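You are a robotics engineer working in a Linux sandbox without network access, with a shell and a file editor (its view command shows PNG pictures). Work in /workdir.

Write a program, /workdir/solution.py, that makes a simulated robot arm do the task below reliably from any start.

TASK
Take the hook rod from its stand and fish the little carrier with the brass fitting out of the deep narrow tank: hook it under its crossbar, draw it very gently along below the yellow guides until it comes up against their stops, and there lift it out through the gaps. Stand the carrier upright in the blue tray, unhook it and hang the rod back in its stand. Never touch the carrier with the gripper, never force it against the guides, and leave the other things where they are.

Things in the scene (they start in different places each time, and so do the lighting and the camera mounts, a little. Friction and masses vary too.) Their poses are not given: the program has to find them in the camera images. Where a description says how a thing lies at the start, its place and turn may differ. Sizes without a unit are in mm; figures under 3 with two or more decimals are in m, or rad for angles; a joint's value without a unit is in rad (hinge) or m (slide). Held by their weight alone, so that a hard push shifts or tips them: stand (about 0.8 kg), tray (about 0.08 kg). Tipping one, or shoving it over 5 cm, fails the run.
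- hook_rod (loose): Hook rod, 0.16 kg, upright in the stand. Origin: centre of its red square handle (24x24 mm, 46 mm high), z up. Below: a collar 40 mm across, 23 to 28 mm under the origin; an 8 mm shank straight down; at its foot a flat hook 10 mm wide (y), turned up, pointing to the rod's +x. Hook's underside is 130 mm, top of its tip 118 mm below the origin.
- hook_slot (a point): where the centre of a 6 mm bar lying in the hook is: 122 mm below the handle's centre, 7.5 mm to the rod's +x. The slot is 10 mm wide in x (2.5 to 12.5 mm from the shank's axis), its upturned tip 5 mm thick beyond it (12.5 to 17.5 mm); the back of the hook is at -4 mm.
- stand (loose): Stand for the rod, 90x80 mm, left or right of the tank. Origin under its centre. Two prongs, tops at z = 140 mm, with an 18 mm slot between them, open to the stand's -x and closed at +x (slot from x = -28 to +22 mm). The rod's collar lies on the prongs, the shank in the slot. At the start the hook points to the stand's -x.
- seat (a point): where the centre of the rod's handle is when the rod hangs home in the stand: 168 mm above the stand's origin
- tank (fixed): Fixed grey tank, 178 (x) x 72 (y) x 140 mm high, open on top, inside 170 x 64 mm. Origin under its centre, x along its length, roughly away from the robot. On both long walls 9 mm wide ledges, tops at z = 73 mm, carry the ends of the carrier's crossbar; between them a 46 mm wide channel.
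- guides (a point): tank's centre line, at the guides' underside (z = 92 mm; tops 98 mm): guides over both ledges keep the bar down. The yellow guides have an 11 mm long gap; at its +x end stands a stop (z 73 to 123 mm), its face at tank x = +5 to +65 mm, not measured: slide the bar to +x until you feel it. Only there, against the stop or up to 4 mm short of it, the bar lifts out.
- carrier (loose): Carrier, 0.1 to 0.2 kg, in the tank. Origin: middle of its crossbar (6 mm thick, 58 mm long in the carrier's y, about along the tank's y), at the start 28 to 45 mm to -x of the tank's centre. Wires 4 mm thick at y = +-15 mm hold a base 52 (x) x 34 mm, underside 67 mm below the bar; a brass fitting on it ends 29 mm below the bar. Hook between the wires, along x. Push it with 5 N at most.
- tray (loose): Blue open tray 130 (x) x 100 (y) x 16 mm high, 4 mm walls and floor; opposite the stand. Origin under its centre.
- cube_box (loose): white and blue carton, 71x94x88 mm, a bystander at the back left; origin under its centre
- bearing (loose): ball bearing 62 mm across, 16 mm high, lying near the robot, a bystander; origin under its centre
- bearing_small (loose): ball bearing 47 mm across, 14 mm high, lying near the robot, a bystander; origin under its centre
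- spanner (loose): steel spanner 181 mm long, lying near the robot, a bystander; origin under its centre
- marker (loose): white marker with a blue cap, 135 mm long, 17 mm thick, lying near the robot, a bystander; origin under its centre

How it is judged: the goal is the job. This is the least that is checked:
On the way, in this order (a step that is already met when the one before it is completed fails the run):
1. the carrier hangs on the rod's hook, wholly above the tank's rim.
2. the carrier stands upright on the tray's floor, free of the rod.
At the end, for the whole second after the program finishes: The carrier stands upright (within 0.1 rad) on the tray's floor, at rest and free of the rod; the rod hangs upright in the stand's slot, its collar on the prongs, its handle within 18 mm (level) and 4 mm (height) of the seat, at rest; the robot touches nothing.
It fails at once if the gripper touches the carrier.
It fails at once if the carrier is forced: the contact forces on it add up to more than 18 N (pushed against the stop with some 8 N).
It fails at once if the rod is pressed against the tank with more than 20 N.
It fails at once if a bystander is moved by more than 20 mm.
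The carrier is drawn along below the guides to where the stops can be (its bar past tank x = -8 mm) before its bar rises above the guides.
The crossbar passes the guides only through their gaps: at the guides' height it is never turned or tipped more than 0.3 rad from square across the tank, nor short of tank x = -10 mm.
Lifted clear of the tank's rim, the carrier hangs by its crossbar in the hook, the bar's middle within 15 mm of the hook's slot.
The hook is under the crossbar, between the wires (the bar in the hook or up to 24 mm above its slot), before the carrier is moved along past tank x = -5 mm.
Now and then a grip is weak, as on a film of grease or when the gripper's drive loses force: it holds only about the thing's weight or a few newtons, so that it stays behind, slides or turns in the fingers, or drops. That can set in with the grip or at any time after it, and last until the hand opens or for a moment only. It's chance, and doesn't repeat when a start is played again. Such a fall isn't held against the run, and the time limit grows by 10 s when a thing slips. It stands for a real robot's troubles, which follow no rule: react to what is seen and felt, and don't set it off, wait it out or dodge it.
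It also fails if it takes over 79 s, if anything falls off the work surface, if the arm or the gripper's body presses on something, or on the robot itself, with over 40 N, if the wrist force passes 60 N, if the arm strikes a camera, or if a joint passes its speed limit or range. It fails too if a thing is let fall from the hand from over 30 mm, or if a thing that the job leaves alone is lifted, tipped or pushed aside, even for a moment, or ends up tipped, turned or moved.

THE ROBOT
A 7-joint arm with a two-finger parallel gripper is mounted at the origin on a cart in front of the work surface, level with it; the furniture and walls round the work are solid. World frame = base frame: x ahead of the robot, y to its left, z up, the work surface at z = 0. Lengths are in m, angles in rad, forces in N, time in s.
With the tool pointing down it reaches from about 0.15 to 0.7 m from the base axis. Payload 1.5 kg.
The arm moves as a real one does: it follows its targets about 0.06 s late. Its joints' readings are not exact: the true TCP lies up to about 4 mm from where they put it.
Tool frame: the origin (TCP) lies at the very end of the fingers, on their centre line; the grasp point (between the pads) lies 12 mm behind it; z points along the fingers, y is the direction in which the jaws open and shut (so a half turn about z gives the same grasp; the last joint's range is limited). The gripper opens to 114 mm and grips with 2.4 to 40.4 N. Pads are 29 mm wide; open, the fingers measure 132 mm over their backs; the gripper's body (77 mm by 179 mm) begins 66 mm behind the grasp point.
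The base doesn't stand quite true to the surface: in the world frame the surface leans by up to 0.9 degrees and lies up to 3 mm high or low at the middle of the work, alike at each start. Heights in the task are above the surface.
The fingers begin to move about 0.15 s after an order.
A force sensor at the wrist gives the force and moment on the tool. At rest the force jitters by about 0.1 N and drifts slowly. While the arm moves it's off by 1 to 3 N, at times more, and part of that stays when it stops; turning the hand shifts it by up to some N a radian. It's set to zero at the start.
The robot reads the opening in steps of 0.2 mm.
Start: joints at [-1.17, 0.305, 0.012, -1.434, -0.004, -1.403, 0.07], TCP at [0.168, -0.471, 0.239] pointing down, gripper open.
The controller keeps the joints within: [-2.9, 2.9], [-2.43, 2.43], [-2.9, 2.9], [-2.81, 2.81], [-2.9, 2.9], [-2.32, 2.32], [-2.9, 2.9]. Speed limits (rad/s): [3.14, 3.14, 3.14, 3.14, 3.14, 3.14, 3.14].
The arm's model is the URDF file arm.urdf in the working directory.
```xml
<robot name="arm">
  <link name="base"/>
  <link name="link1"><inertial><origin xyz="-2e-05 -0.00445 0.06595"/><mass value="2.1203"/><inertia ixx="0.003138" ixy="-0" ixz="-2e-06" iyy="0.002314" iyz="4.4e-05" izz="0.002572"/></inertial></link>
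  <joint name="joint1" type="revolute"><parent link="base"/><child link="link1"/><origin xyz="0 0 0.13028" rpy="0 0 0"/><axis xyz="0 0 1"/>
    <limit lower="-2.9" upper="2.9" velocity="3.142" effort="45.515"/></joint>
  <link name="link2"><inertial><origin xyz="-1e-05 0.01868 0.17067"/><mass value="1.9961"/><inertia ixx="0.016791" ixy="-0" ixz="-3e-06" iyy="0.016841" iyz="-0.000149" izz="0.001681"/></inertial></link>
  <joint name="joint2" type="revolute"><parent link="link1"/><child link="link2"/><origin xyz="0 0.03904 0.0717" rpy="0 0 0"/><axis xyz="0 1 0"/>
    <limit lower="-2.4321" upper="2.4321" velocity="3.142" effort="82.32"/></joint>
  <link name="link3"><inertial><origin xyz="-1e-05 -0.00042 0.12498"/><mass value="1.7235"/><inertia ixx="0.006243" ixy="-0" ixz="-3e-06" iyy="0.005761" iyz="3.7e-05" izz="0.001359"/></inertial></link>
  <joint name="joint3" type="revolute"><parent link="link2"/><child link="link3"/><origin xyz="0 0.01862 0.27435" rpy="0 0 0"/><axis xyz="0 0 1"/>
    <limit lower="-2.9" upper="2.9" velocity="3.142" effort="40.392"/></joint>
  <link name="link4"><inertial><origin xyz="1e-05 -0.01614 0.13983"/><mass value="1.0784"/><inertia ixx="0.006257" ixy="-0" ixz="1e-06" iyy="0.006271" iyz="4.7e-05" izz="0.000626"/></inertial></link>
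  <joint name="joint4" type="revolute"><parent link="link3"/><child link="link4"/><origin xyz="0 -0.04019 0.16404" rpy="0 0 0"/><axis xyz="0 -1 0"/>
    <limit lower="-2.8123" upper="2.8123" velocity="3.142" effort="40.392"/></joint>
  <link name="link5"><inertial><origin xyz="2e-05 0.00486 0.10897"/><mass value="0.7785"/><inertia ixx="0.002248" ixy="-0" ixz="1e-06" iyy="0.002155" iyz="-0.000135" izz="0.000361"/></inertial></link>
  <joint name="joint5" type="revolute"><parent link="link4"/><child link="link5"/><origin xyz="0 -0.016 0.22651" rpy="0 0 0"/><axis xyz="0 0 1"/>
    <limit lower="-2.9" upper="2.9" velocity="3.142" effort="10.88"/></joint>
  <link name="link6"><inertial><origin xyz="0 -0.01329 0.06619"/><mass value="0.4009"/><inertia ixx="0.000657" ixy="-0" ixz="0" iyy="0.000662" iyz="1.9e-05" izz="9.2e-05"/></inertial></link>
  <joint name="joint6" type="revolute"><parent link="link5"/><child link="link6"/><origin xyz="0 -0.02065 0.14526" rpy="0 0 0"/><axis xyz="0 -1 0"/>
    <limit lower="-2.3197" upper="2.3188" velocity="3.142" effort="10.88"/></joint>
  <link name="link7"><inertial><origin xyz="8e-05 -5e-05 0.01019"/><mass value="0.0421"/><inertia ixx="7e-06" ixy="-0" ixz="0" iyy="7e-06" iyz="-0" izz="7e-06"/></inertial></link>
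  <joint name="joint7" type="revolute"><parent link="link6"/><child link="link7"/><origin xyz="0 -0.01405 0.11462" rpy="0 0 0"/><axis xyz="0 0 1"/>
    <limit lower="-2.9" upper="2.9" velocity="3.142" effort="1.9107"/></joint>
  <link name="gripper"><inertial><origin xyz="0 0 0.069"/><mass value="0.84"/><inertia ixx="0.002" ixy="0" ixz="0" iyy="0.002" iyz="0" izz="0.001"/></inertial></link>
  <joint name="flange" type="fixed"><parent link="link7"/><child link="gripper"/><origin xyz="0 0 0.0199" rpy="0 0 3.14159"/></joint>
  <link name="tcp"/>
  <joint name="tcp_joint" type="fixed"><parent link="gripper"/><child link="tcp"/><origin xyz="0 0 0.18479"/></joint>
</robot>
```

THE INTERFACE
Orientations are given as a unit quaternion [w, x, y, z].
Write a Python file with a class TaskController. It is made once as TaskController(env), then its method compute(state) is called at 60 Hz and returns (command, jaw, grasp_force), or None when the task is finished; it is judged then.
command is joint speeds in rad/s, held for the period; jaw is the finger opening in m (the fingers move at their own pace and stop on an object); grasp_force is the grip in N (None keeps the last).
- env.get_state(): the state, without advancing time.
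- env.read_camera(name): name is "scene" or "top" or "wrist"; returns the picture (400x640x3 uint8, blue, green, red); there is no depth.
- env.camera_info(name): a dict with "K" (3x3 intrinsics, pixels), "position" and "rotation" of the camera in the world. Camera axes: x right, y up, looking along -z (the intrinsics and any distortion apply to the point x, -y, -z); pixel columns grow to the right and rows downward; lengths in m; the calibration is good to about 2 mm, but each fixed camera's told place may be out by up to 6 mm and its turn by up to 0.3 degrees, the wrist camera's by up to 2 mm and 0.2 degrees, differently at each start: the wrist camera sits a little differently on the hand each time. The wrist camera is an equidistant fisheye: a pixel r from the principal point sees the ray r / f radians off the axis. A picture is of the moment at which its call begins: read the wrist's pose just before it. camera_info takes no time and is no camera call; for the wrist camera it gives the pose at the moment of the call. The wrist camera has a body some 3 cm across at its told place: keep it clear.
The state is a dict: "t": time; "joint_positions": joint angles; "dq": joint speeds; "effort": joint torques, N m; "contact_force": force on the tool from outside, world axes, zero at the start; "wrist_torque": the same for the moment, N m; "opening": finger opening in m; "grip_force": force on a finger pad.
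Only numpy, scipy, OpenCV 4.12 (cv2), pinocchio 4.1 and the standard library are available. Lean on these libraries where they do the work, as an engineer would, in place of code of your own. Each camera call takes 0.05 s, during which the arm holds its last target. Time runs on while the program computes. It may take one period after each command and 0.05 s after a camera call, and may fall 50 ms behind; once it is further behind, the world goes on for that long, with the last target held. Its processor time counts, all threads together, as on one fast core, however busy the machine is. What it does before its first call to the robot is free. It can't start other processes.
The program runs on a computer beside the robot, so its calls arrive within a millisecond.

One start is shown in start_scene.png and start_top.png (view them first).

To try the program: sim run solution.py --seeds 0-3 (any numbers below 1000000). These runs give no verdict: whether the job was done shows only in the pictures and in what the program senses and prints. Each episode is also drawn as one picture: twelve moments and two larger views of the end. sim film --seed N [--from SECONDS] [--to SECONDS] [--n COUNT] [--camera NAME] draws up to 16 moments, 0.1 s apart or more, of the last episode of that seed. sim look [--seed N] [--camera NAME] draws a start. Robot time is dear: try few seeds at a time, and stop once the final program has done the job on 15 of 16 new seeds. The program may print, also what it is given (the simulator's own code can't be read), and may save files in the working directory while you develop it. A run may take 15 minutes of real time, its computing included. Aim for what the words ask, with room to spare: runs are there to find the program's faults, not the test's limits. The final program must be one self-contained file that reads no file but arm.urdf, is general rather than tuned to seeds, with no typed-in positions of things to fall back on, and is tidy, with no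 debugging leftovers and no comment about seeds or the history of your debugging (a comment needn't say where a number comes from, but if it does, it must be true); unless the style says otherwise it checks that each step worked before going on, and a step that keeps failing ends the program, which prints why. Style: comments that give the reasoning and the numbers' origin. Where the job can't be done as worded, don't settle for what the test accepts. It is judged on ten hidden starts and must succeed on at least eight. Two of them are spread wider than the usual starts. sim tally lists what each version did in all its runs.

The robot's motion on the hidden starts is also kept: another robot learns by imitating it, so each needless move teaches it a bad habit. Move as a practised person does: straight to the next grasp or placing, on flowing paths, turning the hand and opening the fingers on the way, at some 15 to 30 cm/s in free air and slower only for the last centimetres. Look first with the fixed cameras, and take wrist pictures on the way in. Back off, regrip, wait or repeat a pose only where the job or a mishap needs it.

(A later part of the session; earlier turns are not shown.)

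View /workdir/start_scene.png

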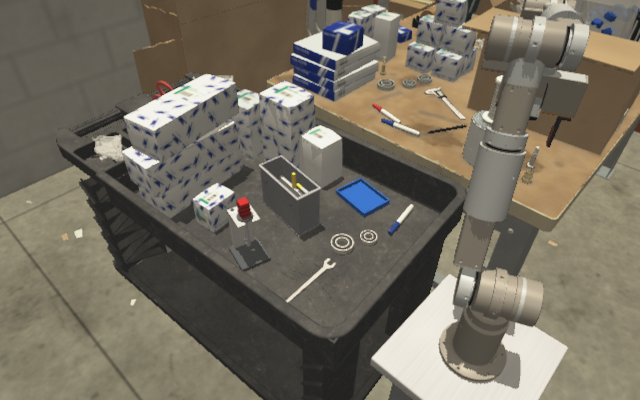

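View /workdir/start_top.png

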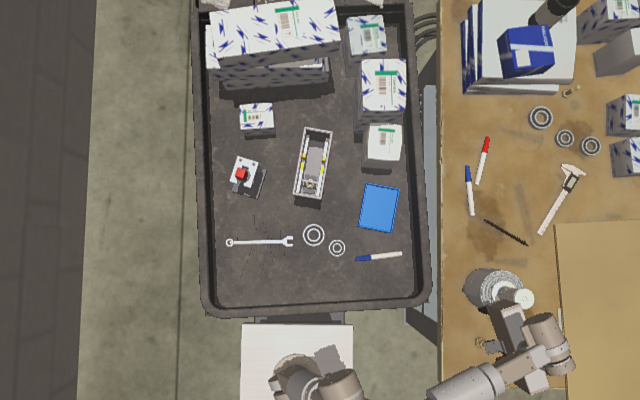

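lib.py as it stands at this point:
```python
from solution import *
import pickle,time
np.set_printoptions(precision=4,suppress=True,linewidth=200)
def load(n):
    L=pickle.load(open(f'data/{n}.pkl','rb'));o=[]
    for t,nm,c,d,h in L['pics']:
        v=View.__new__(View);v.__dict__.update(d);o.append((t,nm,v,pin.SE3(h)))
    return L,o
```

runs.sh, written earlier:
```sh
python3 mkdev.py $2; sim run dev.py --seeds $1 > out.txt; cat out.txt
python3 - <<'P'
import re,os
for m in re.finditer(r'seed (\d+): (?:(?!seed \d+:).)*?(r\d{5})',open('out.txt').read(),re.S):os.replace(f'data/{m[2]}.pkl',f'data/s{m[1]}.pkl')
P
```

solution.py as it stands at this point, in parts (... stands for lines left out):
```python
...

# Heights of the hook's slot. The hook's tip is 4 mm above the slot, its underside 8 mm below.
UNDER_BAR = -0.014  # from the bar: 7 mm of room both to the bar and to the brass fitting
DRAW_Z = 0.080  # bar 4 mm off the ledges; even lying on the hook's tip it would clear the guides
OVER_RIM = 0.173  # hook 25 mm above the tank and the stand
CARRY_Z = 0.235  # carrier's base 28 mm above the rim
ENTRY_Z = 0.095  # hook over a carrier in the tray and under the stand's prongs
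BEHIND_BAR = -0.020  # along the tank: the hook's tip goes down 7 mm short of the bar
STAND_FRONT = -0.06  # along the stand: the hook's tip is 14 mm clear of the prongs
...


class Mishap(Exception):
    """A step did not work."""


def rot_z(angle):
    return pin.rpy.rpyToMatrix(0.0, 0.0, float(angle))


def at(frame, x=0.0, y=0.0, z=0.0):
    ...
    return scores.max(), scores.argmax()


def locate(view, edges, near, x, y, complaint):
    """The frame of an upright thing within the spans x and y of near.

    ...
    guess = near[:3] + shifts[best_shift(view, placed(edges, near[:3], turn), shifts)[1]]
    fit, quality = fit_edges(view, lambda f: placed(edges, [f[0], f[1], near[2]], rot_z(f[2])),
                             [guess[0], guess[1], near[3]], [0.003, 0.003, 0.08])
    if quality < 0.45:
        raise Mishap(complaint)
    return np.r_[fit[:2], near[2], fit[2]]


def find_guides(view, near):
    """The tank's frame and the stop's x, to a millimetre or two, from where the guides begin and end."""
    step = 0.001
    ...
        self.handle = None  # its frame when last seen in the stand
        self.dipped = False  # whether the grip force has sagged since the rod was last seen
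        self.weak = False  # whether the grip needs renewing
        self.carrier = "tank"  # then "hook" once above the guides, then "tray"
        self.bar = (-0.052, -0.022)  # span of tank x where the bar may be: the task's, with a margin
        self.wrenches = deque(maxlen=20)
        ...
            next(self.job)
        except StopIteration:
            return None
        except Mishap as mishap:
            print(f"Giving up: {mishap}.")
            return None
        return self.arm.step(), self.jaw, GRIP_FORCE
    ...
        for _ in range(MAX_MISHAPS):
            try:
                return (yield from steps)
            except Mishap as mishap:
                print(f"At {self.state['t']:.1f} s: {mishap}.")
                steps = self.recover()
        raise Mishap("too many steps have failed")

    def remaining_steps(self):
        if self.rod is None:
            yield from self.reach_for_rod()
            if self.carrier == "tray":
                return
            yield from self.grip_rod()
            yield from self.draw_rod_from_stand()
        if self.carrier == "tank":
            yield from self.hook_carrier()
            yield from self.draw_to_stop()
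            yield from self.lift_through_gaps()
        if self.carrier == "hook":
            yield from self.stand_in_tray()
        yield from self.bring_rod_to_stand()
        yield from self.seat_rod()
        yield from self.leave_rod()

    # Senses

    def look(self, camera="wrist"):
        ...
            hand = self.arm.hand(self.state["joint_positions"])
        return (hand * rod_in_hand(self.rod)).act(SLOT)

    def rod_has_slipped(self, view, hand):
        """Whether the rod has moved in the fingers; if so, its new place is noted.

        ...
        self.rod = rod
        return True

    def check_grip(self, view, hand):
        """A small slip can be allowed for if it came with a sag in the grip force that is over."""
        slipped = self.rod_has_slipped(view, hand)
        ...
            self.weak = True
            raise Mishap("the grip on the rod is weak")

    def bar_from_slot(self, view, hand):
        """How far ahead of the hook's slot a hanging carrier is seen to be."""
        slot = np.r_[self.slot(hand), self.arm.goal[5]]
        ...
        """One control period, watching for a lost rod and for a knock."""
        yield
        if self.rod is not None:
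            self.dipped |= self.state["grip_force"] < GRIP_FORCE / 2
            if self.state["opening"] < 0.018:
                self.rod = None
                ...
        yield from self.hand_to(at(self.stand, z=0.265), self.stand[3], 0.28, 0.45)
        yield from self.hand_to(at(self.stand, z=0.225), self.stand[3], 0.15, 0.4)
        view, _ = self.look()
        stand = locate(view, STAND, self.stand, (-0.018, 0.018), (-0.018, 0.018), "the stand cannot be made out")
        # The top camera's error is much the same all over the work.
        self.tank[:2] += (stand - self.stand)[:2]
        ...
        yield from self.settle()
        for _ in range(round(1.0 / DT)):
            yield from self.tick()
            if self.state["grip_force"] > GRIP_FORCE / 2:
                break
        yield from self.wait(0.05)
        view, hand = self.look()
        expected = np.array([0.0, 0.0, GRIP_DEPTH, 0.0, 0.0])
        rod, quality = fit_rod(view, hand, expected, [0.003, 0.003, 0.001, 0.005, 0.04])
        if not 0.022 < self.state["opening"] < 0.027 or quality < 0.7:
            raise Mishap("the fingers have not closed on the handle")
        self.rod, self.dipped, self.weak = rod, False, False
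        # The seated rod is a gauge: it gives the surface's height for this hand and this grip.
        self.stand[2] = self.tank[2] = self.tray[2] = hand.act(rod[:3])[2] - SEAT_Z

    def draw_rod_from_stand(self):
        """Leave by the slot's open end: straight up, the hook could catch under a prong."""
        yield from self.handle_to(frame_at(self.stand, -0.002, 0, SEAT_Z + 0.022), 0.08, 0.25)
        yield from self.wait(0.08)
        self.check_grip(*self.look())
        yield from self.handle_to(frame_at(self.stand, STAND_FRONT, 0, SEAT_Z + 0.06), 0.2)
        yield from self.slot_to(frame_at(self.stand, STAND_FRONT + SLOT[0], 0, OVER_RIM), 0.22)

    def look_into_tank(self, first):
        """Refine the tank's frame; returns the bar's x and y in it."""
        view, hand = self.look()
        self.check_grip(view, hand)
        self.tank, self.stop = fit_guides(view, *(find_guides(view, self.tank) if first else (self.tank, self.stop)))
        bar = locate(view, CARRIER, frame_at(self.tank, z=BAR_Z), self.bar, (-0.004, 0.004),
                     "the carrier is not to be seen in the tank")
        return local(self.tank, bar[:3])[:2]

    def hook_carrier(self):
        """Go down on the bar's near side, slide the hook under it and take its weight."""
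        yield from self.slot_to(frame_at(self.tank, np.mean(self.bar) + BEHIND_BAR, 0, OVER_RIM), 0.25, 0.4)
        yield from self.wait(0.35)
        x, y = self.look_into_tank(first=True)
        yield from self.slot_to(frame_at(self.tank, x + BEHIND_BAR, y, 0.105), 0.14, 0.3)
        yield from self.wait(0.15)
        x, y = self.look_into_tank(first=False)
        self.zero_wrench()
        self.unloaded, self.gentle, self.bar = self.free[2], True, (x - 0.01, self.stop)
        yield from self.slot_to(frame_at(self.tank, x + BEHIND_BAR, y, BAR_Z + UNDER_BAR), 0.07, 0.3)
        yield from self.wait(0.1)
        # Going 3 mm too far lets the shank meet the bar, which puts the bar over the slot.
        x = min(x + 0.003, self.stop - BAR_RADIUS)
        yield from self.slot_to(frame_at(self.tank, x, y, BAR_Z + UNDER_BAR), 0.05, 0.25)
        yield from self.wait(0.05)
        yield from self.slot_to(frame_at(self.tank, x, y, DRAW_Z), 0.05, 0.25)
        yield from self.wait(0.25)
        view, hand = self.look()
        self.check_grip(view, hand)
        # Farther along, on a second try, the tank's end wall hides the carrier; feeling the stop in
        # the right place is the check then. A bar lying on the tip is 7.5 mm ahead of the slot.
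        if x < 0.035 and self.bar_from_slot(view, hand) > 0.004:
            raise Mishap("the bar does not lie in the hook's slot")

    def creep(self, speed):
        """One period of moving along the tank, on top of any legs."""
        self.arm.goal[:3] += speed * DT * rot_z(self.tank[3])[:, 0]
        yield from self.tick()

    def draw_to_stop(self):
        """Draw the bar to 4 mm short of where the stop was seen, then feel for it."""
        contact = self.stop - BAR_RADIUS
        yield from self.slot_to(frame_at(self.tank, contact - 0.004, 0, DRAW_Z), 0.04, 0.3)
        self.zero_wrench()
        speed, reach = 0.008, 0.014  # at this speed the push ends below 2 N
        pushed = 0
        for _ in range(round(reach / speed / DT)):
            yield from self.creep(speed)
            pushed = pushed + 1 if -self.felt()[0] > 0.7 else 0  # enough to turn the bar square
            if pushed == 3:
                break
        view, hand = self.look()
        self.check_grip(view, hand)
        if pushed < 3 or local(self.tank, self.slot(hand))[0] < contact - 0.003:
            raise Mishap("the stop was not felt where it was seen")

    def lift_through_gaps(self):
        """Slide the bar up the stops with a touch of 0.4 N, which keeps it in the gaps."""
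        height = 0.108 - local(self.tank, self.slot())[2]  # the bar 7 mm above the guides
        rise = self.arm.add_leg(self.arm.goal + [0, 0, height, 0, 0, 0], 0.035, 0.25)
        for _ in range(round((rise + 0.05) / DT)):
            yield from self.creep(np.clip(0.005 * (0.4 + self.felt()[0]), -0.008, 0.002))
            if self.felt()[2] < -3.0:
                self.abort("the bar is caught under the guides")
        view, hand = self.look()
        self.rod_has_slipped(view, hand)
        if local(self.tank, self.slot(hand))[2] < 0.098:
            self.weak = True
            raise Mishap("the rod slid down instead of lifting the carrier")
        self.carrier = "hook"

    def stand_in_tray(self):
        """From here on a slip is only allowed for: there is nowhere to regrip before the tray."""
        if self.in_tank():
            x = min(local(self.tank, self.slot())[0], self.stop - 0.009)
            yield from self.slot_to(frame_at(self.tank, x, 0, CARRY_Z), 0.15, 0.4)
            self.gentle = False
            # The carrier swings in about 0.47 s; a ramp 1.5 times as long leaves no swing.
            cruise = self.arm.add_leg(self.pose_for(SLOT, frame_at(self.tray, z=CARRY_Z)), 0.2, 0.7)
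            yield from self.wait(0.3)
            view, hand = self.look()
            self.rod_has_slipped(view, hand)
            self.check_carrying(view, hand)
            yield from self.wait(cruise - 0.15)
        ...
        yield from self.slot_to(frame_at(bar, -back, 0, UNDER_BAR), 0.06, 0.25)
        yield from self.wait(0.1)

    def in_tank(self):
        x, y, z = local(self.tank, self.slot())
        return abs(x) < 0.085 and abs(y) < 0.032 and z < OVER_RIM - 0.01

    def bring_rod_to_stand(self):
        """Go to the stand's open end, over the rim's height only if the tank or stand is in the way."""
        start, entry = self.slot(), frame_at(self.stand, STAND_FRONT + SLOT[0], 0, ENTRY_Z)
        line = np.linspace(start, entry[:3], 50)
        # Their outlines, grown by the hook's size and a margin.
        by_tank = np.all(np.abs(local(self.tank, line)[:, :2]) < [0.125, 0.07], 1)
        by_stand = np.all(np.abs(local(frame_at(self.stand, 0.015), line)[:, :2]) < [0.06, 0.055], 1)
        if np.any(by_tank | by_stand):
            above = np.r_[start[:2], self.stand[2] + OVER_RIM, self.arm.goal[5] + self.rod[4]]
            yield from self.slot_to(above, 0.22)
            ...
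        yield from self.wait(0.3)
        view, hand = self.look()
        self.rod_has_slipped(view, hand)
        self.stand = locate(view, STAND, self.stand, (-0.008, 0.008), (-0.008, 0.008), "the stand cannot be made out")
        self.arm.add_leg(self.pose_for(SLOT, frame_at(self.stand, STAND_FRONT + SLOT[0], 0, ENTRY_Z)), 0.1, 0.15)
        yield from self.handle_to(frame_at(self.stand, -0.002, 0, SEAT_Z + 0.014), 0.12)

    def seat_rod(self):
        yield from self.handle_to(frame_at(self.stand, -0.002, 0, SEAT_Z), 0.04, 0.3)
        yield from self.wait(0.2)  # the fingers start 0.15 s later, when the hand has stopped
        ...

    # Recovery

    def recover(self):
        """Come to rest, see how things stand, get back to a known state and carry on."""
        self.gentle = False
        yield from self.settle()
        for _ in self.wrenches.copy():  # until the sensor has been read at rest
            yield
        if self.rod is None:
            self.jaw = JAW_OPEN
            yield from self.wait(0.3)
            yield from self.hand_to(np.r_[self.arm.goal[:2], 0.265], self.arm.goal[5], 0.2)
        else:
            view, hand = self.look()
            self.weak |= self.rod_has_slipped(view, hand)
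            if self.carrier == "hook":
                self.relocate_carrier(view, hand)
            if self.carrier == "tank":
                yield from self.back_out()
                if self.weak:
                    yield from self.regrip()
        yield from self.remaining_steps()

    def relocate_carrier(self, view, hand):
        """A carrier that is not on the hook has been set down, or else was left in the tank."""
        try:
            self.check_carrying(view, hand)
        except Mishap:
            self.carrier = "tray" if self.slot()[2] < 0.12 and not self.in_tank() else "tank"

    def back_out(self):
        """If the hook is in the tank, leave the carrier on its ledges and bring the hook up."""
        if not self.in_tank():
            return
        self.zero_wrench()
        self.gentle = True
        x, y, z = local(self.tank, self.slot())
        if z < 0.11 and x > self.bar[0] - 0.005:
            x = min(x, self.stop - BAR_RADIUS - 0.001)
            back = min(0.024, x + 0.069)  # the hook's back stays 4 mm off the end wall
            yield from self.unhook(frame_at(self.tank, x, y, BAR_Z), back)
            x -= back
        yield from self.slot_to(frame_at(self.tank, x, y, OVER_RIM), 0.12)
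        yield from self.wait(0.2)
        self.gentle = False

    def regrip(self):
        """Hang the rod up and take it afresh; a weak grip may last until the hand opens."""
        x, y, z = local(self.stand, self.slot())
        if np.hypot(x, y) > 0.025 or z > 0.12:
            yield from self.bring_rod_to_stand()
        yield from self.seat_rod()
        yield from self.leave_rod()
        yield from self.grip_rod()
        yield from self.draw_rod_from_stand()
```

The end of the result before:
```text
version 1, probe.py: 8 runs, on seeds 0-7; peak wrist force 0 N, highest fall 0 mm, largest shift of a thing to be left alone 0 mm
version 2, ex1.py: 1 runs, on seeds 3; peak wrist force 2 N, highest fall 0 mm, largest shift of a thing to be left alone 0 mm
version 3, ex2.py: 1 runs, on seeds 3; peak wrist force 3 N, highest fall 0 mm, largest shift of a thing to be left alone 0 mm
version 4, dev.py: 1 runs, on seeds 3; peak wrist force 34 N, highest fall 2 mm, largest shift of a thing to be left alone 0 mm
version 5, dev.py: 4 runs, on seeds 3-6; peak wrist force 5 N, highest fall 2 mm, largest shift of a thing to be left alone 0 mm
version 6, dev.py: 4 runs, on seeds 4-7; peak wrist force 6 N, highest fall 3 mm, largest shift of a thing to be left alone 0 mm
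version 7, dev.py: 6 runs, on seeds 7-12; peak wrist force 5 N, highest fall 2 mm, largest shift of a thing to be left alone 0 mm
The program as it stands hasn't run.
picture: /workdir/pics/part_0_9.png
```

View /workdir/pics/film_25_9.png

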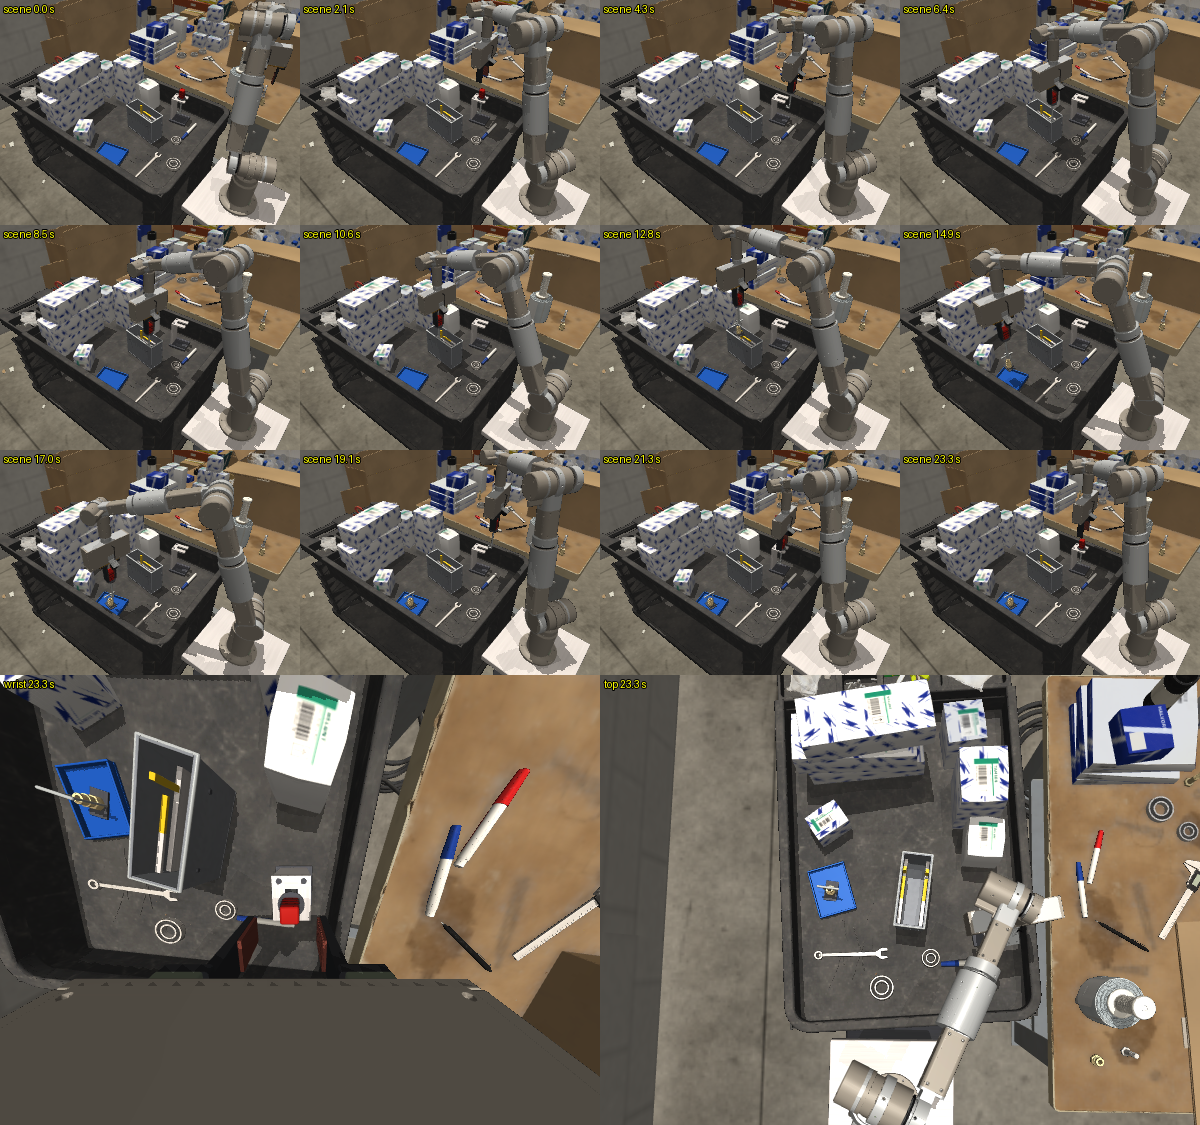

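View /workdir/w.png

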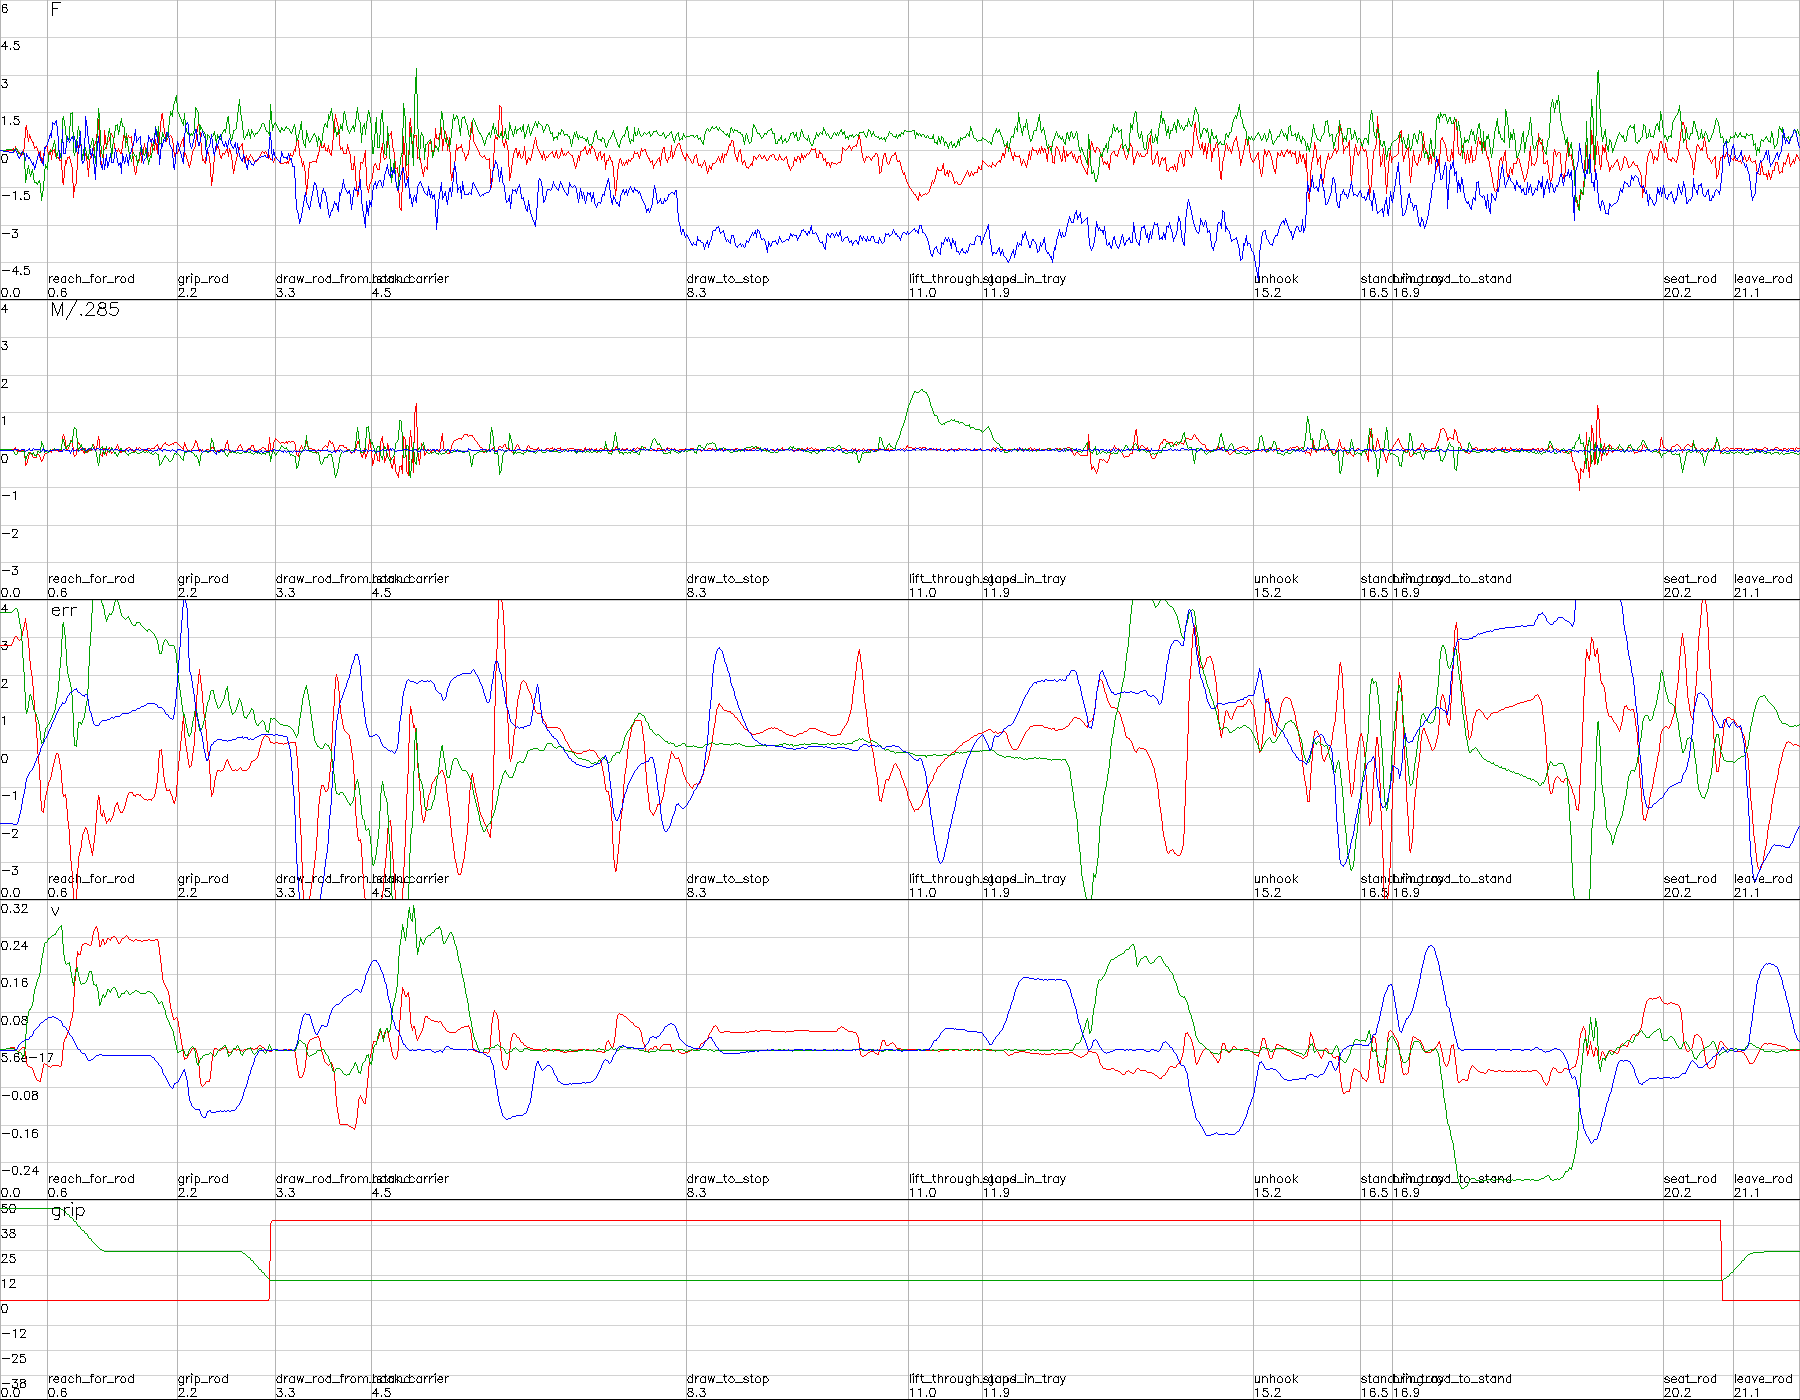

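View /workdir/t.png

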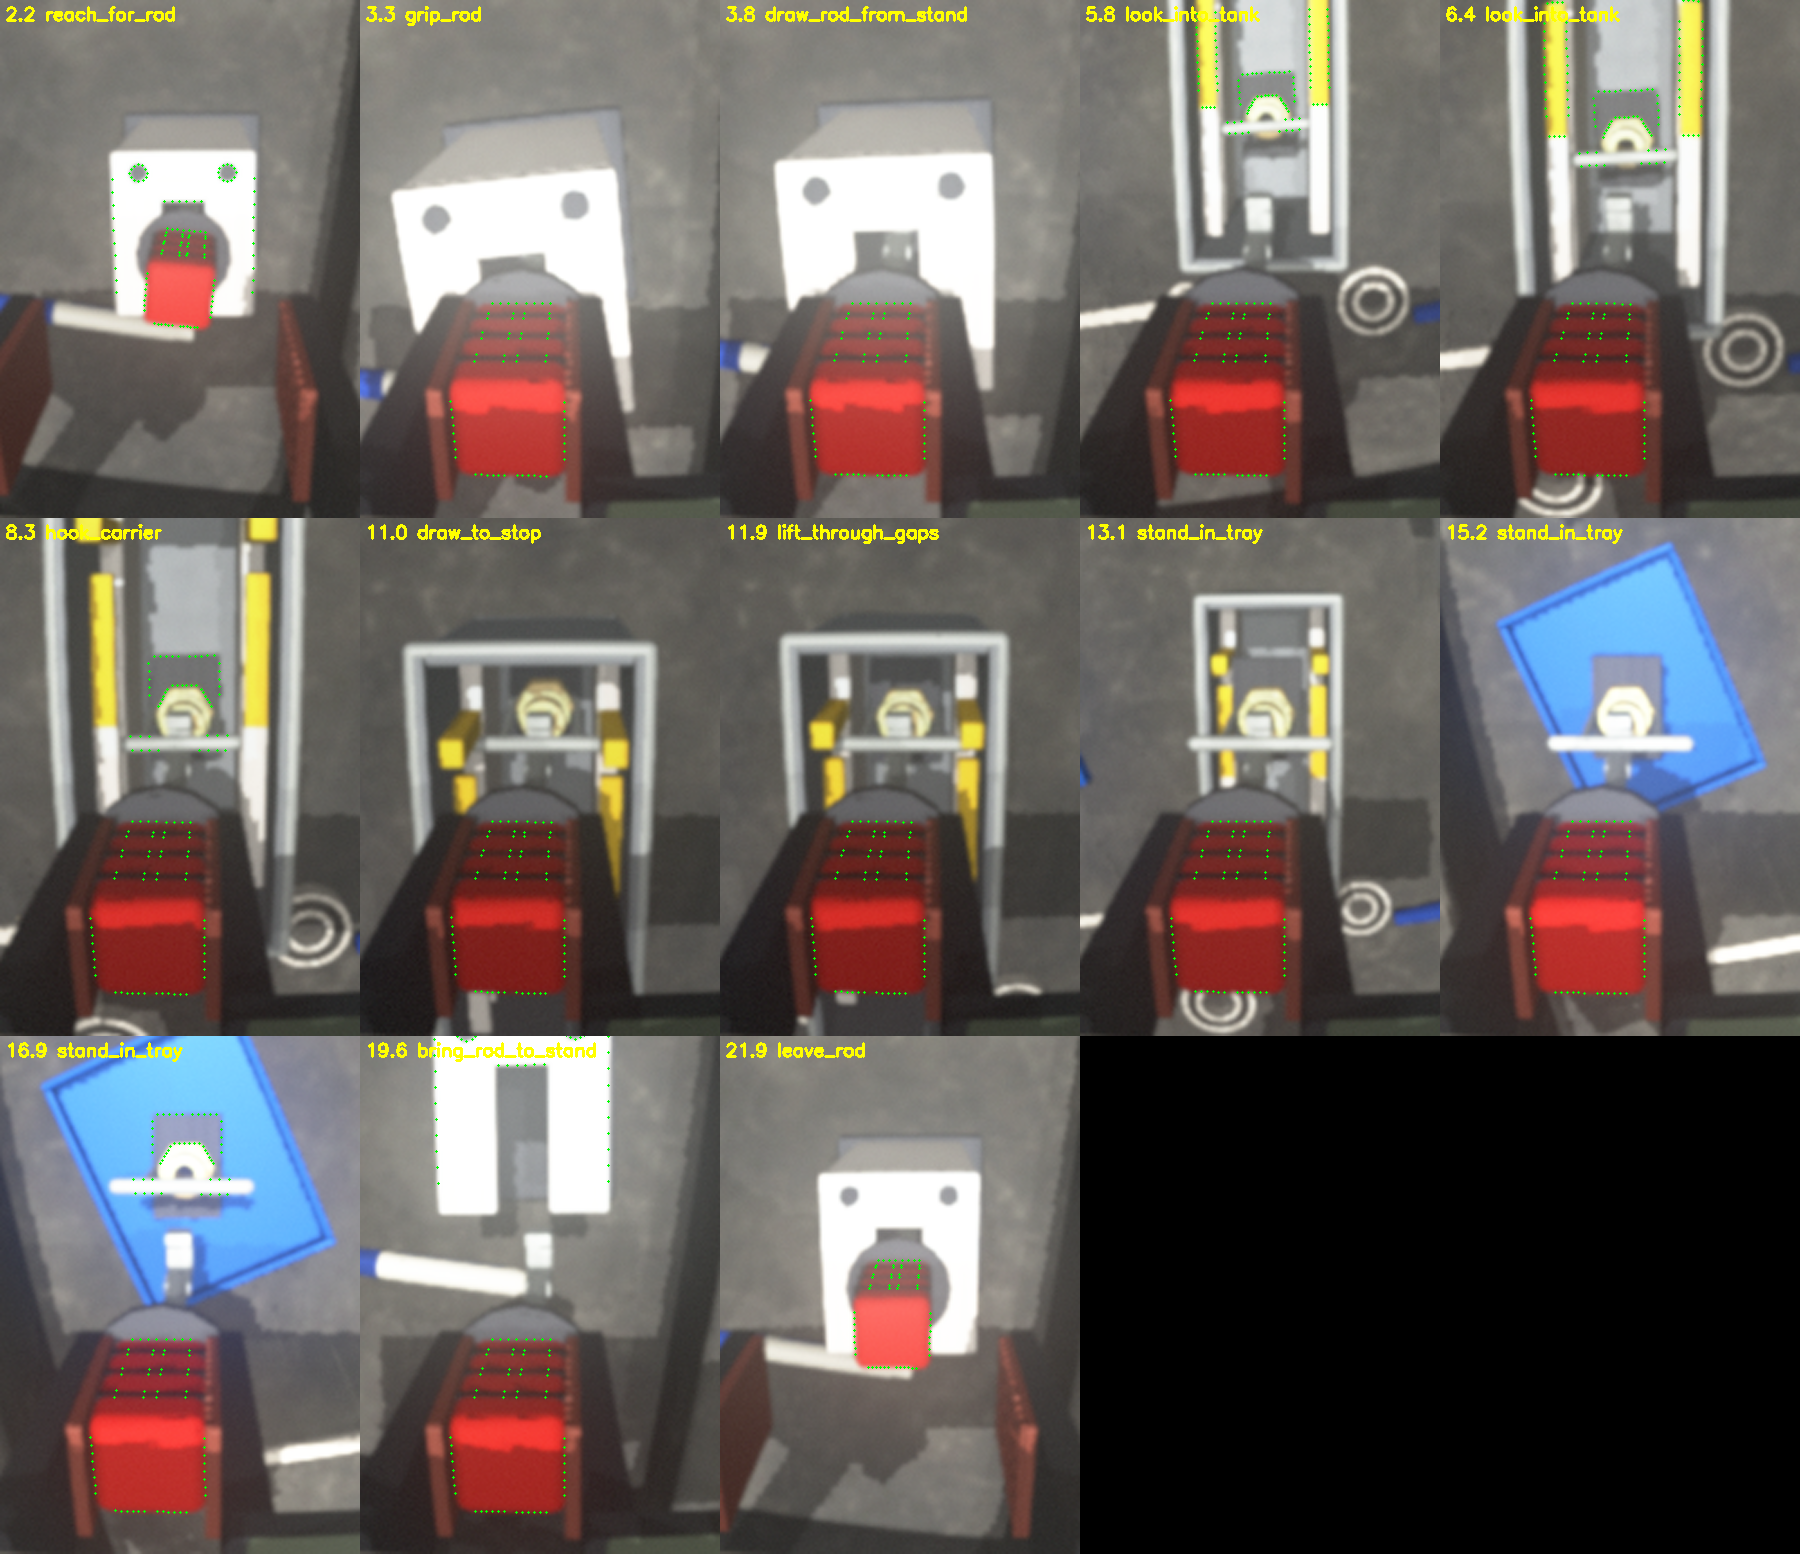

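```bash
cd /workdir; cat > m.py <<'E'
from lib import *
for n in range(5,13):
    L,P=load(f's{n}');mk=dict((b,a) for a,b in L['marks']);t=np.array([l[0]['t'] for l in L['log']]);F=np.array([l[0]['contact_force'][2] for l in L['log']])
    a,b=np.searchsorted(t,[mk['draw_to_stop'],mk['lift_through_gaps']-.9]);m=np.convolve(F,np.ones(8)/8)[:len(F)]
    u=np.searchsorted(t,P[5][0]);a2=np.searchsorted(t,mk['draw_to_stop']-.6)
    print(n,'unloaded',np.median(F[u-20:u]).round(2),'pre',np.median(F[a2-20:a2]).round(2),'drag',m[a+8:b].min().round(2),m[a+8:b].max().round(2),'start',F[a-3:a+8].round(1))
E
python3 m.py
python3 - <<'E'
s=open('solution.py').read()
def rep(a,b):
    global s
    assert s.count(a)==1,(s.count(a),a)
    s=s.replace(a,b)
def between(a,b,new):
    global s
    i=s.index(a);j=s.index(b,i) if b else len(s)
    s=s[:i]+new+s[j:]
rep("ENTRY_Z = 0.095 ","ENTRY_Z = 0.100 ")
rep("DRAW_Z = 0.080 ","ON_FITTING = -0.020  # from the bar: the hook 1 mm above the brass fitting\nDRAW_Z = 0.080 ")
rep("def locate(view, edges, near, x, y, complaint):","def locate(view, edges, near, x, y, complaint, least=0.45):")
rep("    if quality < 0.45:","    if quality < least:")
rep("def find_guides",'''def locate_stand(view, near, reach):
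    # Glare swells the white plate by a pixel or so, so fewer of its points have to match.
    return locate(view, STAND, near, (-reach, reach), (-reach, reach), "the stand cannot be made out", least=0.3)


def find_guides''')
rep('locate(view, STAND, self.stand, (-0.018, 0.018), (-0.018, 0.018), "the stand cannot be made out")','locate_stand(view, self.stand, 0.018)')
rep('locate(view, STAND, self.stand, (-0.008, 0.008), (-0.008, 0.008), "the stand cannot be made out")','locate_stand(view, self.stand, 0.008)')
rep('''    """A step did not work."""
''','''    """A step did not work."""


class Hopeless(Exception):
    """The job cannot be finished."""
''')
rep("        except Mishap as mishap:\n            print(f\"Giving up: {mishap}.\")","        except (Mishap, Hopeless) as reason:\n            print(f\"Giving up: {reason}.\")")
rep('raise Mishap("too many','raise Hopeless("too many')
rep("""        self.carrier = "tank"  #""","""        self.under_bar = False  # whether the hook has been slid under the bar
        self.carrier = "tank"  #""")
between("    def remaining_steps","    # Senses",'''    def remaining_steps(self):
        if self.rod is None:
            yield from self.reach_for_rod()
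            if self.carrier == "tray" and np.linalg.norm((self.handle - self.stand)[:2]) < 0.01:
                return
            yield from self.grip_rod()
        if self.carrier == "tank":
            if self.in_stand():
                yield from self.draw_rod_from_stand()
            yield from self.hook_carrier()
            yield from self.draw_to_stop()
            yield from self.lift_through_gaps()
        if self.carrier == "hook":
            yield from self.carry_to_tray()
            yield from self.stand_in_tray()
        yield from self.hang_rod()

''')
rep('''    def rod_has_slipped''','''    def in_tank(self):
        x, y, z = local(self.tank, self.slot())
        return abs(x) < 0.085 and abs(y) < 0.032 and z < OVER_RIM - 0.01

    def in_stand(self):
        x, y, z = local(self.stand, self.slot())
        return abs(x) < 0.03 and abs(y) < 0.02 and z < 0.12

    def grip_sags(self):
        return self.state["grip_force"] < GRIP_FORCE / 2

    def rod_has_slipped''')
between("    def check_grip","    def bar_from_slot",'''    def review_grip(self, view, hand):
        """Note whether the grip is weak. A slip during a sag in its force that is over does not count."""
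        slipped = self.rod_has_slipped(view, hand)
        self.weak |= self.grip_sags() or (slipped and not self.dipped)
        self.dipped = False

    def grip_is_poor(self):
        """Weak, or with under 28 mm of the handle between the pads, or askew."""
        return self.weak or self.rod[2] < 0.005 or abs(self.rod[3]) > 0.06

    def check_grip(self, view, hand):
        self.review_grip(view, hand)
        if self.grip_is_poor():
            raise Mishap("the grip on the rod is weak or has slipped")

''')
rep('''self.dipped |= self.state["grip_force"] < GRIP_FORCE / 2''','self.dipped |= self.grip_sags()')
rep('''            if self.state["grip_force"] > GRIP_FORCE / 2:''','''            if not self.grip_sags():''')
rep('''        yield from self.wait(0.05)
        yield from self.slot_to(frame_at(self.tank, x, y, DRAW_Z)''','''        self.under_bar = True
        yield from self.wait(0.05)
        yield from self.slot_to(frame_at(self.tank, x, y, DRAW_Z)''')
rep('''        yield from self.slot_to(frame_at(self.tank, contact - 0.004, 0, DRAW_Z), 0.04, 0.3)
''','''        drawing = self.arm.add_leg(self.pose_for(SLOT, frame_at(self.tank, contact - 0.004, 0, DRAW_Z)), 0.04, 0.3)
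        loads = []
        for _ in range(round(drawing / DT)):
            yield from self.tick()
            # A rod that sinks in the fingers would be dragged out of them: stop as soon as the
            # carrier's weight, 1 N at least, goes missing.
            loads.append(self.state["contact_force"][2])
            if self.grip_sags() or np.mean(loads[-8:]) - np.median(loads) > 0.85:
                self.abort("the rod is sinking in the fingers")
''')
between('''        view, hand = self.look()
        self.rod_has_slipped(view, hand)
        if local(self.tank''',"    def seat_rod",'''        view, hand = self.look()
        self.review_grip(view, hand)
        if local(self.tank, self.slot(hand))[2] < 0.1:
            raise Mishap("the rod slid down instead of lifting the carrier")
        self.carrier = "hook"

    def carry_to_tray(self):
        """On the way a slip is only allowed for: there is nowhere to renew the grip."""
        if self.in_tank():  # rise, easing 6 mm off the stops
            x = min(local(self.tank, self.slot())[0], self.stop - BAR_RADIUS - 0.006)
            yield from self.slot_to(frame_at(self.tank, x, 0, CARRY_Z), 0.15, 0.4)
        elif self.slot()[2] < 0.12:  # stopped while setting down
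            return
        else:
            yield from self.slot_to(np.r_[self.slot()[:2], self.tray[2] + CARRY_Z, self.tray[3]], 0.15, 0.4)
        self.gentle = False
        # The carrier, a pendulum some 55 mm long, swings in 0.47 s; a ramp 1.5 times that leaves no swing.
        cruise = self.arm.add_leg(self.pose_for(SLOT, frame_at(self.tray, z=CARRY_Z)), 0.2, 0.7)
        yield from self.wait(0.3)
        view, hand = self.look()
        self.review_grip(view, hand)
        self.check_carrying(view, hand)
        yield from self.wait(cruise - 0.1)
        if self.dipped or self.weak:
            self.review_grip(*self.look())
        yield from self.slot_to(frame_at(self.tray, z=TRAY_BAR_Z + 0.025), 0.18, 0.5)
        yield from self.wait(0.3)
        self.review_grip(*self.look())

    def stand_in_tray(self):
        bar = frame_at(self.tray, z=TRAY_BAR_Z)
        self.zero_wrench()
        self.gentle = True
        if self.weak:
            yield from self.renew_grip_on_fitting(bar)
        yield from self.unhook(bar, 0.026)
        self.gentle = False
        view, hand = self.look()
        self.review_grip(view, hand)
        # Tipped over or dragged along by the hook, the carrier would not match its model here.
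        locate(view, CARRIER, bar, (-0.01, 0.012), (-0.012, 0.012), "the carrier does not stand in the tray")
        self.carrier = "tray"

    def unhook(self, bar, back):
        """Sink until the bar, at rest in this frame, is out of the slot; draw the hook back from under it."""
        yield from self.slot_to(frame_at(bar, z=UNDER_BAR), 0.06, 0.3)
        yield from self.wait(0.1)
        yield from self.slot_to(frame_at(bar, -back, 0, UNDER_BAR), 0.06, 0.25)
        yield from self.wait(0.15)
        self.under_bar = False

    def hang_rod(self):
        if not self.in_stand():
            yield from self.bring_rod_to_stand()
        yield from self.seat_rod()
        yield from self.leave_rod()

    def bring_rod_to_stand(self):
        """Enter the slot's open end; travel at the rim's height only if the tank or stand is in the way."""
        start, entry = self.slot(), frame_at(self.stand, STAND_FRONT + SLOT[0], 0, ENTRY_Z)
        line = np.linspace(start, entry[:3], 50)
        # Their outlines, grown by the hook's size and a margin.
        by_tank = np.all(np.abs(local(self.tank, line)[:, :2]) < [0.125, 0.07], 1)
        by_stand = np.all(np.abs(local(frame_at(self.stand, 0.015), line)[:, :2]) < [0.06, 0.055], 1)
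        height = OVER_RIM if np.any(by_tank | by_stand) else ENTRY_Z
        if start[2] < height - 0.015:
            above = self.arm.goal + [0, 0, self.stand[2] + height - start[2], 0, 0, 0]
            yield from self.wait(self.arm.add_leg(above, 0.22, 0.3))
        yield from self.slot_to(frame_at(entry, z=height - ENTRY_Z), 0.28, 0.45)
        if height > ENTRY_Z:
            yield from self.wait(0.05)
            yield from self.slot_to(entry, 0.2, 0.4)
        yield from self.wait(0.3)
        view, hand = self.look()
        self.rod_has_slipped(view, hand)
        self.stand = locate_stand(view, self.stand, 0.008)
        # Line up quickly, then slide in.
        self.arm.add_leg(self.pose_for(SLOT, frame_at(self.stand, STAND_FRONT + SLOT[0], 0, ENTRY_Z)), 0.1, 0.15)
        yield from self.handle_to(frame_at(self.stand, -0.002, 0, SEAT_Z + 0.014), 0.12)

''')
between("    def recover",None,'''    def recover(self):
        """Come to rest, see how things stand, get back to a known state and carry on."""
        self.gentle = False
        yield from self.settle()
        for _ in range(self.wrenches.maxlen):  # until the sensor has been read at rest
            yield
        if self.rod is None:
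            yield from self.withdraw_empty_hand()
        else:
            view, hand = self.look()
            self.review_grip(view, hand)
            if self.carrier == "hook":
                self.relocate_carrier(view, hand)
            if self.carrier == "tank":
                yield from self.back_out()
                if self.grip_is_poor():  # hang the rod up and take it afresh
                    yield from self.hang_rod()
                    yield from self.grip_rod()
        yield from self.remaining_steps()

    def withdraw_empty_hand(self):
        self.jaw = JAW_OPEN
        yield from self.wait(0.3)
        yield from self.hand_to(np.r_[self.arm.goal[:2], max(self.arm.goal[2], 0.265)], self.arm.goal[5], 0.2)
        if np.linalg.norm(self.arm.goal[:2] - self.stand[:2]) > 0.04:
            yield from self.settle()
            raise Hopeless("the rod has fallen away from its stand, and cannot be picked up from there")

    def relocate_carrier(self, view, hand):
        """A carrier that is not on the hook has been set down, or else was left in the tank."""
        try:
            self.check_carrying(view, hand)
        except Mishap:
            self.carrier = "tray" if self.slot()[2] < 0.12 and not self.in_tank() else "tank"
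            self.under_bar &= self.in_tank()

    def back_out(self):
        """Leave the carrier on its ledges and bring the hook up over the rim."""
        if self.in_stand():
            return
        self.zero_wrench()
        self.gentle = True
        x, y, _ = local(self.tank, self.slot())
        if self.under_bar:
            x = min(x, self.stop - BAR_RADIUS - 0.001)
            bar = frame_at(self.tank, x, y, BAR_Z)
            if self.weak:
                yield from self.renew_grip_on_fitting(bar)
            back = min(0.024, x + 0.069)  # the hook's back stays 4 mm off the end wall
            yield from self.unhook(bar, back)
            x -= back
        yield from self.slot_to(frame_at(self.tank, x, y, OVER_RIM), 0.12)
        yield from self.wait(0.2)
        self.gentle = False

    def renew_grip_on_fitting(self, bar):
        """Stand the hook on the carrier's fitting and open the fingers for a moment.

        A weak grip may last until the hand opens, and may not get the rod as far as the stand.
        In 0.15 s the rod has no time to topple.
        """
        yield from self.slot_to(frame_at(bar, z=ON_FITTING + 0.006), 0.05, 0.3)
        yield from self.slot_to(frame_at(bar, z=ON_FITTING), 0.015, 0.25)
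        yield from self.settle()
        self.jaw = JAW_OPEN
        yield from self.wait(0.075)
        self.jaw = 0.0
        yield from self.wait(0.5)
        self.rod_has_slipped(*self.look())
        self.weak, self.dipped = self.grip_sags(), False
''')
open('solution.py','w').write(s)
E
cat > h1.py <<'E'
# fault injection, chosen by order of start (top camera position is unique per seed)
import json
PLAN=json.load(open('plan.json'));H={}
def hack(s,st,r):
    if r is None:return r
    if 'p' not in H:
        key='r%05d'%(hash(tuple(s.env.camera_info('top')['position']))%100000);H['p']=PLAN[key];print(H['p'])
    phase,delay,kind,dur=H['p']
    if 't0' not in H:
        for t,m in LOG['marks']:
            if m.split('/')[-1]==phase:H['t0']=t+delay;break
    v,jaw,f=r
    if 't0' in H and st['t']>=H['t0'] and not H.get('over'):
        if kind=='weak':
            if jaw>0.03:H['over']=1
            else:f=2.4
        elif st['t']<H['t0']+dur:jaw=0.0245 if kind=='open' else jaw;f=f if kind=='open' else 2.4
    return v,jaw,f
E
echo '{"r67128":["draw_to_stop",0.7,"weak",0],"r96225":["grip_rod",0,"weak",0],"r89663":["carry_to_tray",1.4,"weak",0],"r51683":["draw_to_stop",0.7,"open",0.04]}' > plan.json
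bash runs.sh 7-10 h1.py;  python3 summ.py 7 8 9 10
```

```text
5 unloaded -1.93 pre -1.77 drag -3.6 -2.71 start [-3.1 -2.9 -3.3 -3.3 -3.3 -3.3 -3.2 -3.4 -3.3 -3.4 -3.3]
6 unloaded -1.19 pre -1.61 drag -3.73 -3.01 start [-3.2 -3.1 -3.2 -3.1 -3.3 -3.4 -3.7 -3.6 -3.5 -3.4 -3.4]
7 unloaded -1.71 pre -1.58 drag -3.88 -3.05 start [-3.4 -3.5 -3.2 -3.2 -3.6 -3.6 -3.7 -3.6 -3.7 -3.8 -3.6]
8 unloaded -1.5 pre -1.78 drag -3.57 -2.6 start [-2.8 -3.  -3.  -3.1 -3.1 -3.1 -3.  -3.2 -3.3 -3.1 -2.8]
9 unloaded -1.84 pre -1.73 drag -3.83 -3.2 start [-3.2 -3.2 -3.5 -3.4 -3.8 -3.7 -3.8 -3.8 -3.5 -3.6 -3.6]
10 unloaded -1.39 pre -1.51 drag -3.51 -3.1 start [-3.2 -3.1 -3.2 -3.1 -3.2 -3.1 -3.3 -3.1 -3.3 -3.3 -3.2]
11 unloaded -1.36 pre -1.51 drag -3.49 -2.97 start [-2.9 -3.  -3.1 -3.  -3.1 -3.1 -3.2 -3.2 -3.2 -3.3 -3.2]
12 unloaded -1.34 pre -1.6 drag -3.18 -2.85 start [-2.7 -2.8 -2.5 -2.7 -2.8 -2.9 -3.  -2.9 -2.9 -2.9 -2.9]
seed 7: ran (35.08 s, 0.05 s of it while the program computed)
  peaks (forces smoothed over 0.04 s; joint_speed as a share of its limit): {'wrist_N': 4.55, 'joint_speed': 0.25}
  printed:
    ['draw_to_stop', 0.7, 'weak', 0]
    At 3.9 s: the grip on the rod is weak or has slipped.
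    At 12.6 s: the rod is sinking in the fingers.
    At 14.8 s: something is in the way.
    At 16.4 s: something is in the way.
    r67128
seed 8: ran (22.99 s, 0.06 s of it while the program computed)
  peaks (forces smoothed over 0.04 s; joint_speed as a share of its limit): {'wrist_N': 4.25, 'joint_speed': 0.26}
  printed:
    ['grip_rod', 0, 'weak', 0]
    r96225
seed 9: ran (25.47 s, 0.06 s of it while the program computed)
  peaks (forces smoothed over 0.04 s; joint_speed as a share of its limit): {'wrist_N': 4.65, 'joint_speed': 0.32}
  printed:
    ['carry_to_tray', 1.4, 'weak', 0]
    At 17.5 s: something is in the way.
    r89663
seed 10: ran (35.26 s, 0.07 s of it while the program computed)
  peaks (forces smoothed over 0.04 s; joint_speed as a share of its limit): {'wrist_N': 4.4, 'joint_speed': 0.26}
  printed:
    ['draw_to_stop', 0.7, 'open', 0.04]
    At 9.8 s: the rod is sinking in the fingers.
    r51683
seed 7 drawn, picture: /workdir/pics/film_29_7.png
seed 8 drawn, picture: /workdir/pics/film_29_8.png
seed 9 drawn, picture: /workdir/pics/film_29_9.png
seed 10 drawn, picture: /workdir/pics/film_29_10.png
4 run
== 7 T=33.6 stand [ 0.4433 -0.1403 -0.0003 -0.1839] tank [ 0.5213  0.0225 -0.0003  0.3008] stop 0.0517
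  q {'stand c': 0.78, 'rod is ': 0.87, 'fit_rod': 0.33, 'rod doe': 0.93, 'fit_guides': 0.99, 'carrier': 0.65} gentle peak [1.7 0.3 4.8] other [0.9 0.8 6.2]
  rod [-0.0007  0.0004  0.0163  0.0056  0.0038] dev [0.0108 0.0009 0.0291 0.477  0.0374]
  GRIP LOW 3.57 14.32 [30.  20.2 16.6 15.1 14.4 14.1 14.  13.9 13.8 13.8 13.8 13.8]
== 8 T=21.5 stand [ 0.5266  0.1398  0.0003 -0.0366] tank [ 0.5841 -0.0431  0.0003 -0.0753] stop 0.0278
  q {'stand c': 0.8, 'rod is ': 0.83, 'fit_rod': 1.0, 'fit_guides': 1.0, 'carrier': 0.79, 'rod doe': 0.92} gentle peak [1.5 0.2 2.5] other [0.9 0.9 4.2]
  rod [-0.0005  0.0006  0.0169  0.0028 -0.001 ] dev [0.0003 0.0001 0.0007 0.0046 0.0045]
  pickup 0.7 w 1.2 at [ 0.5458 -0.04  ] [' -2.0']
  felt [ 1.9343 -0.1062 79.9277] push in gap [1.2 1.4 0.7 0.7 0.7 0.5]
== 9 T=24.0 stand [ 0.4423 -0.2427  0.0006  0.1952] tank [ 0.5223 -0.0534  0.0006 -0.1049] stop 0.0462
  q {'stand c': 0.92, 'rod is ': 0.87, 'fit_rod': 0.18, 'fit_guides': 1.0, 'carrier': 0.71, 'rod doe': 0.93} gentle peak [1.6 0.3 5. ] other [0.9 1.1 6.1]
  rod [-0.0014 -0.001   0.0172  0.0041  0.0025] dev [0.0144 0.0004 0.0053 0.4653 0.0483]
  pickup 0.6 w 1.2 at [ 0.4921 -0.0483] [' -1.7', ' -1.5']
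  felt [ 1.5843 -0.0635 79.8614] push in gap [1.3 1.6 0.7 0.8 0.7 0.5]
  GRIP LOW 13.36 17.06 [2.4 2.4 2.4 2.4 2.4 2.4 2.4 2.4 2.4 2.4 2.4 2.4]
== 10 T=33.8 stand [ 0.4983  0.1029 -0.0004 -0.2483] tank [ 0.5609 -0.0359 -0.0004 -0.2097] stop 0.0485
  q {'stand c': 0.8, 'rod is ': 0.83, 'fit_rod': 0.5, 'fit_guides': 0.99, 'carrier': 0.81, 'rod doe': 0.88} gentle peak [1.6 0.3 2.4] other [0.9 0.9 4.2]
  rod [-0.0007  0.0011  0.0158  0.0032  0.0056] dev [0.005  0.0002 0.0149 0.2518 0.0063]
  pickup -0.1 w 1.3 at [ 0.5324 -0.03  ] [' -1.5', ' -1.5']
  GRIP LOW 9.79 9.84 [0.6 0.  0.  6. ]
```

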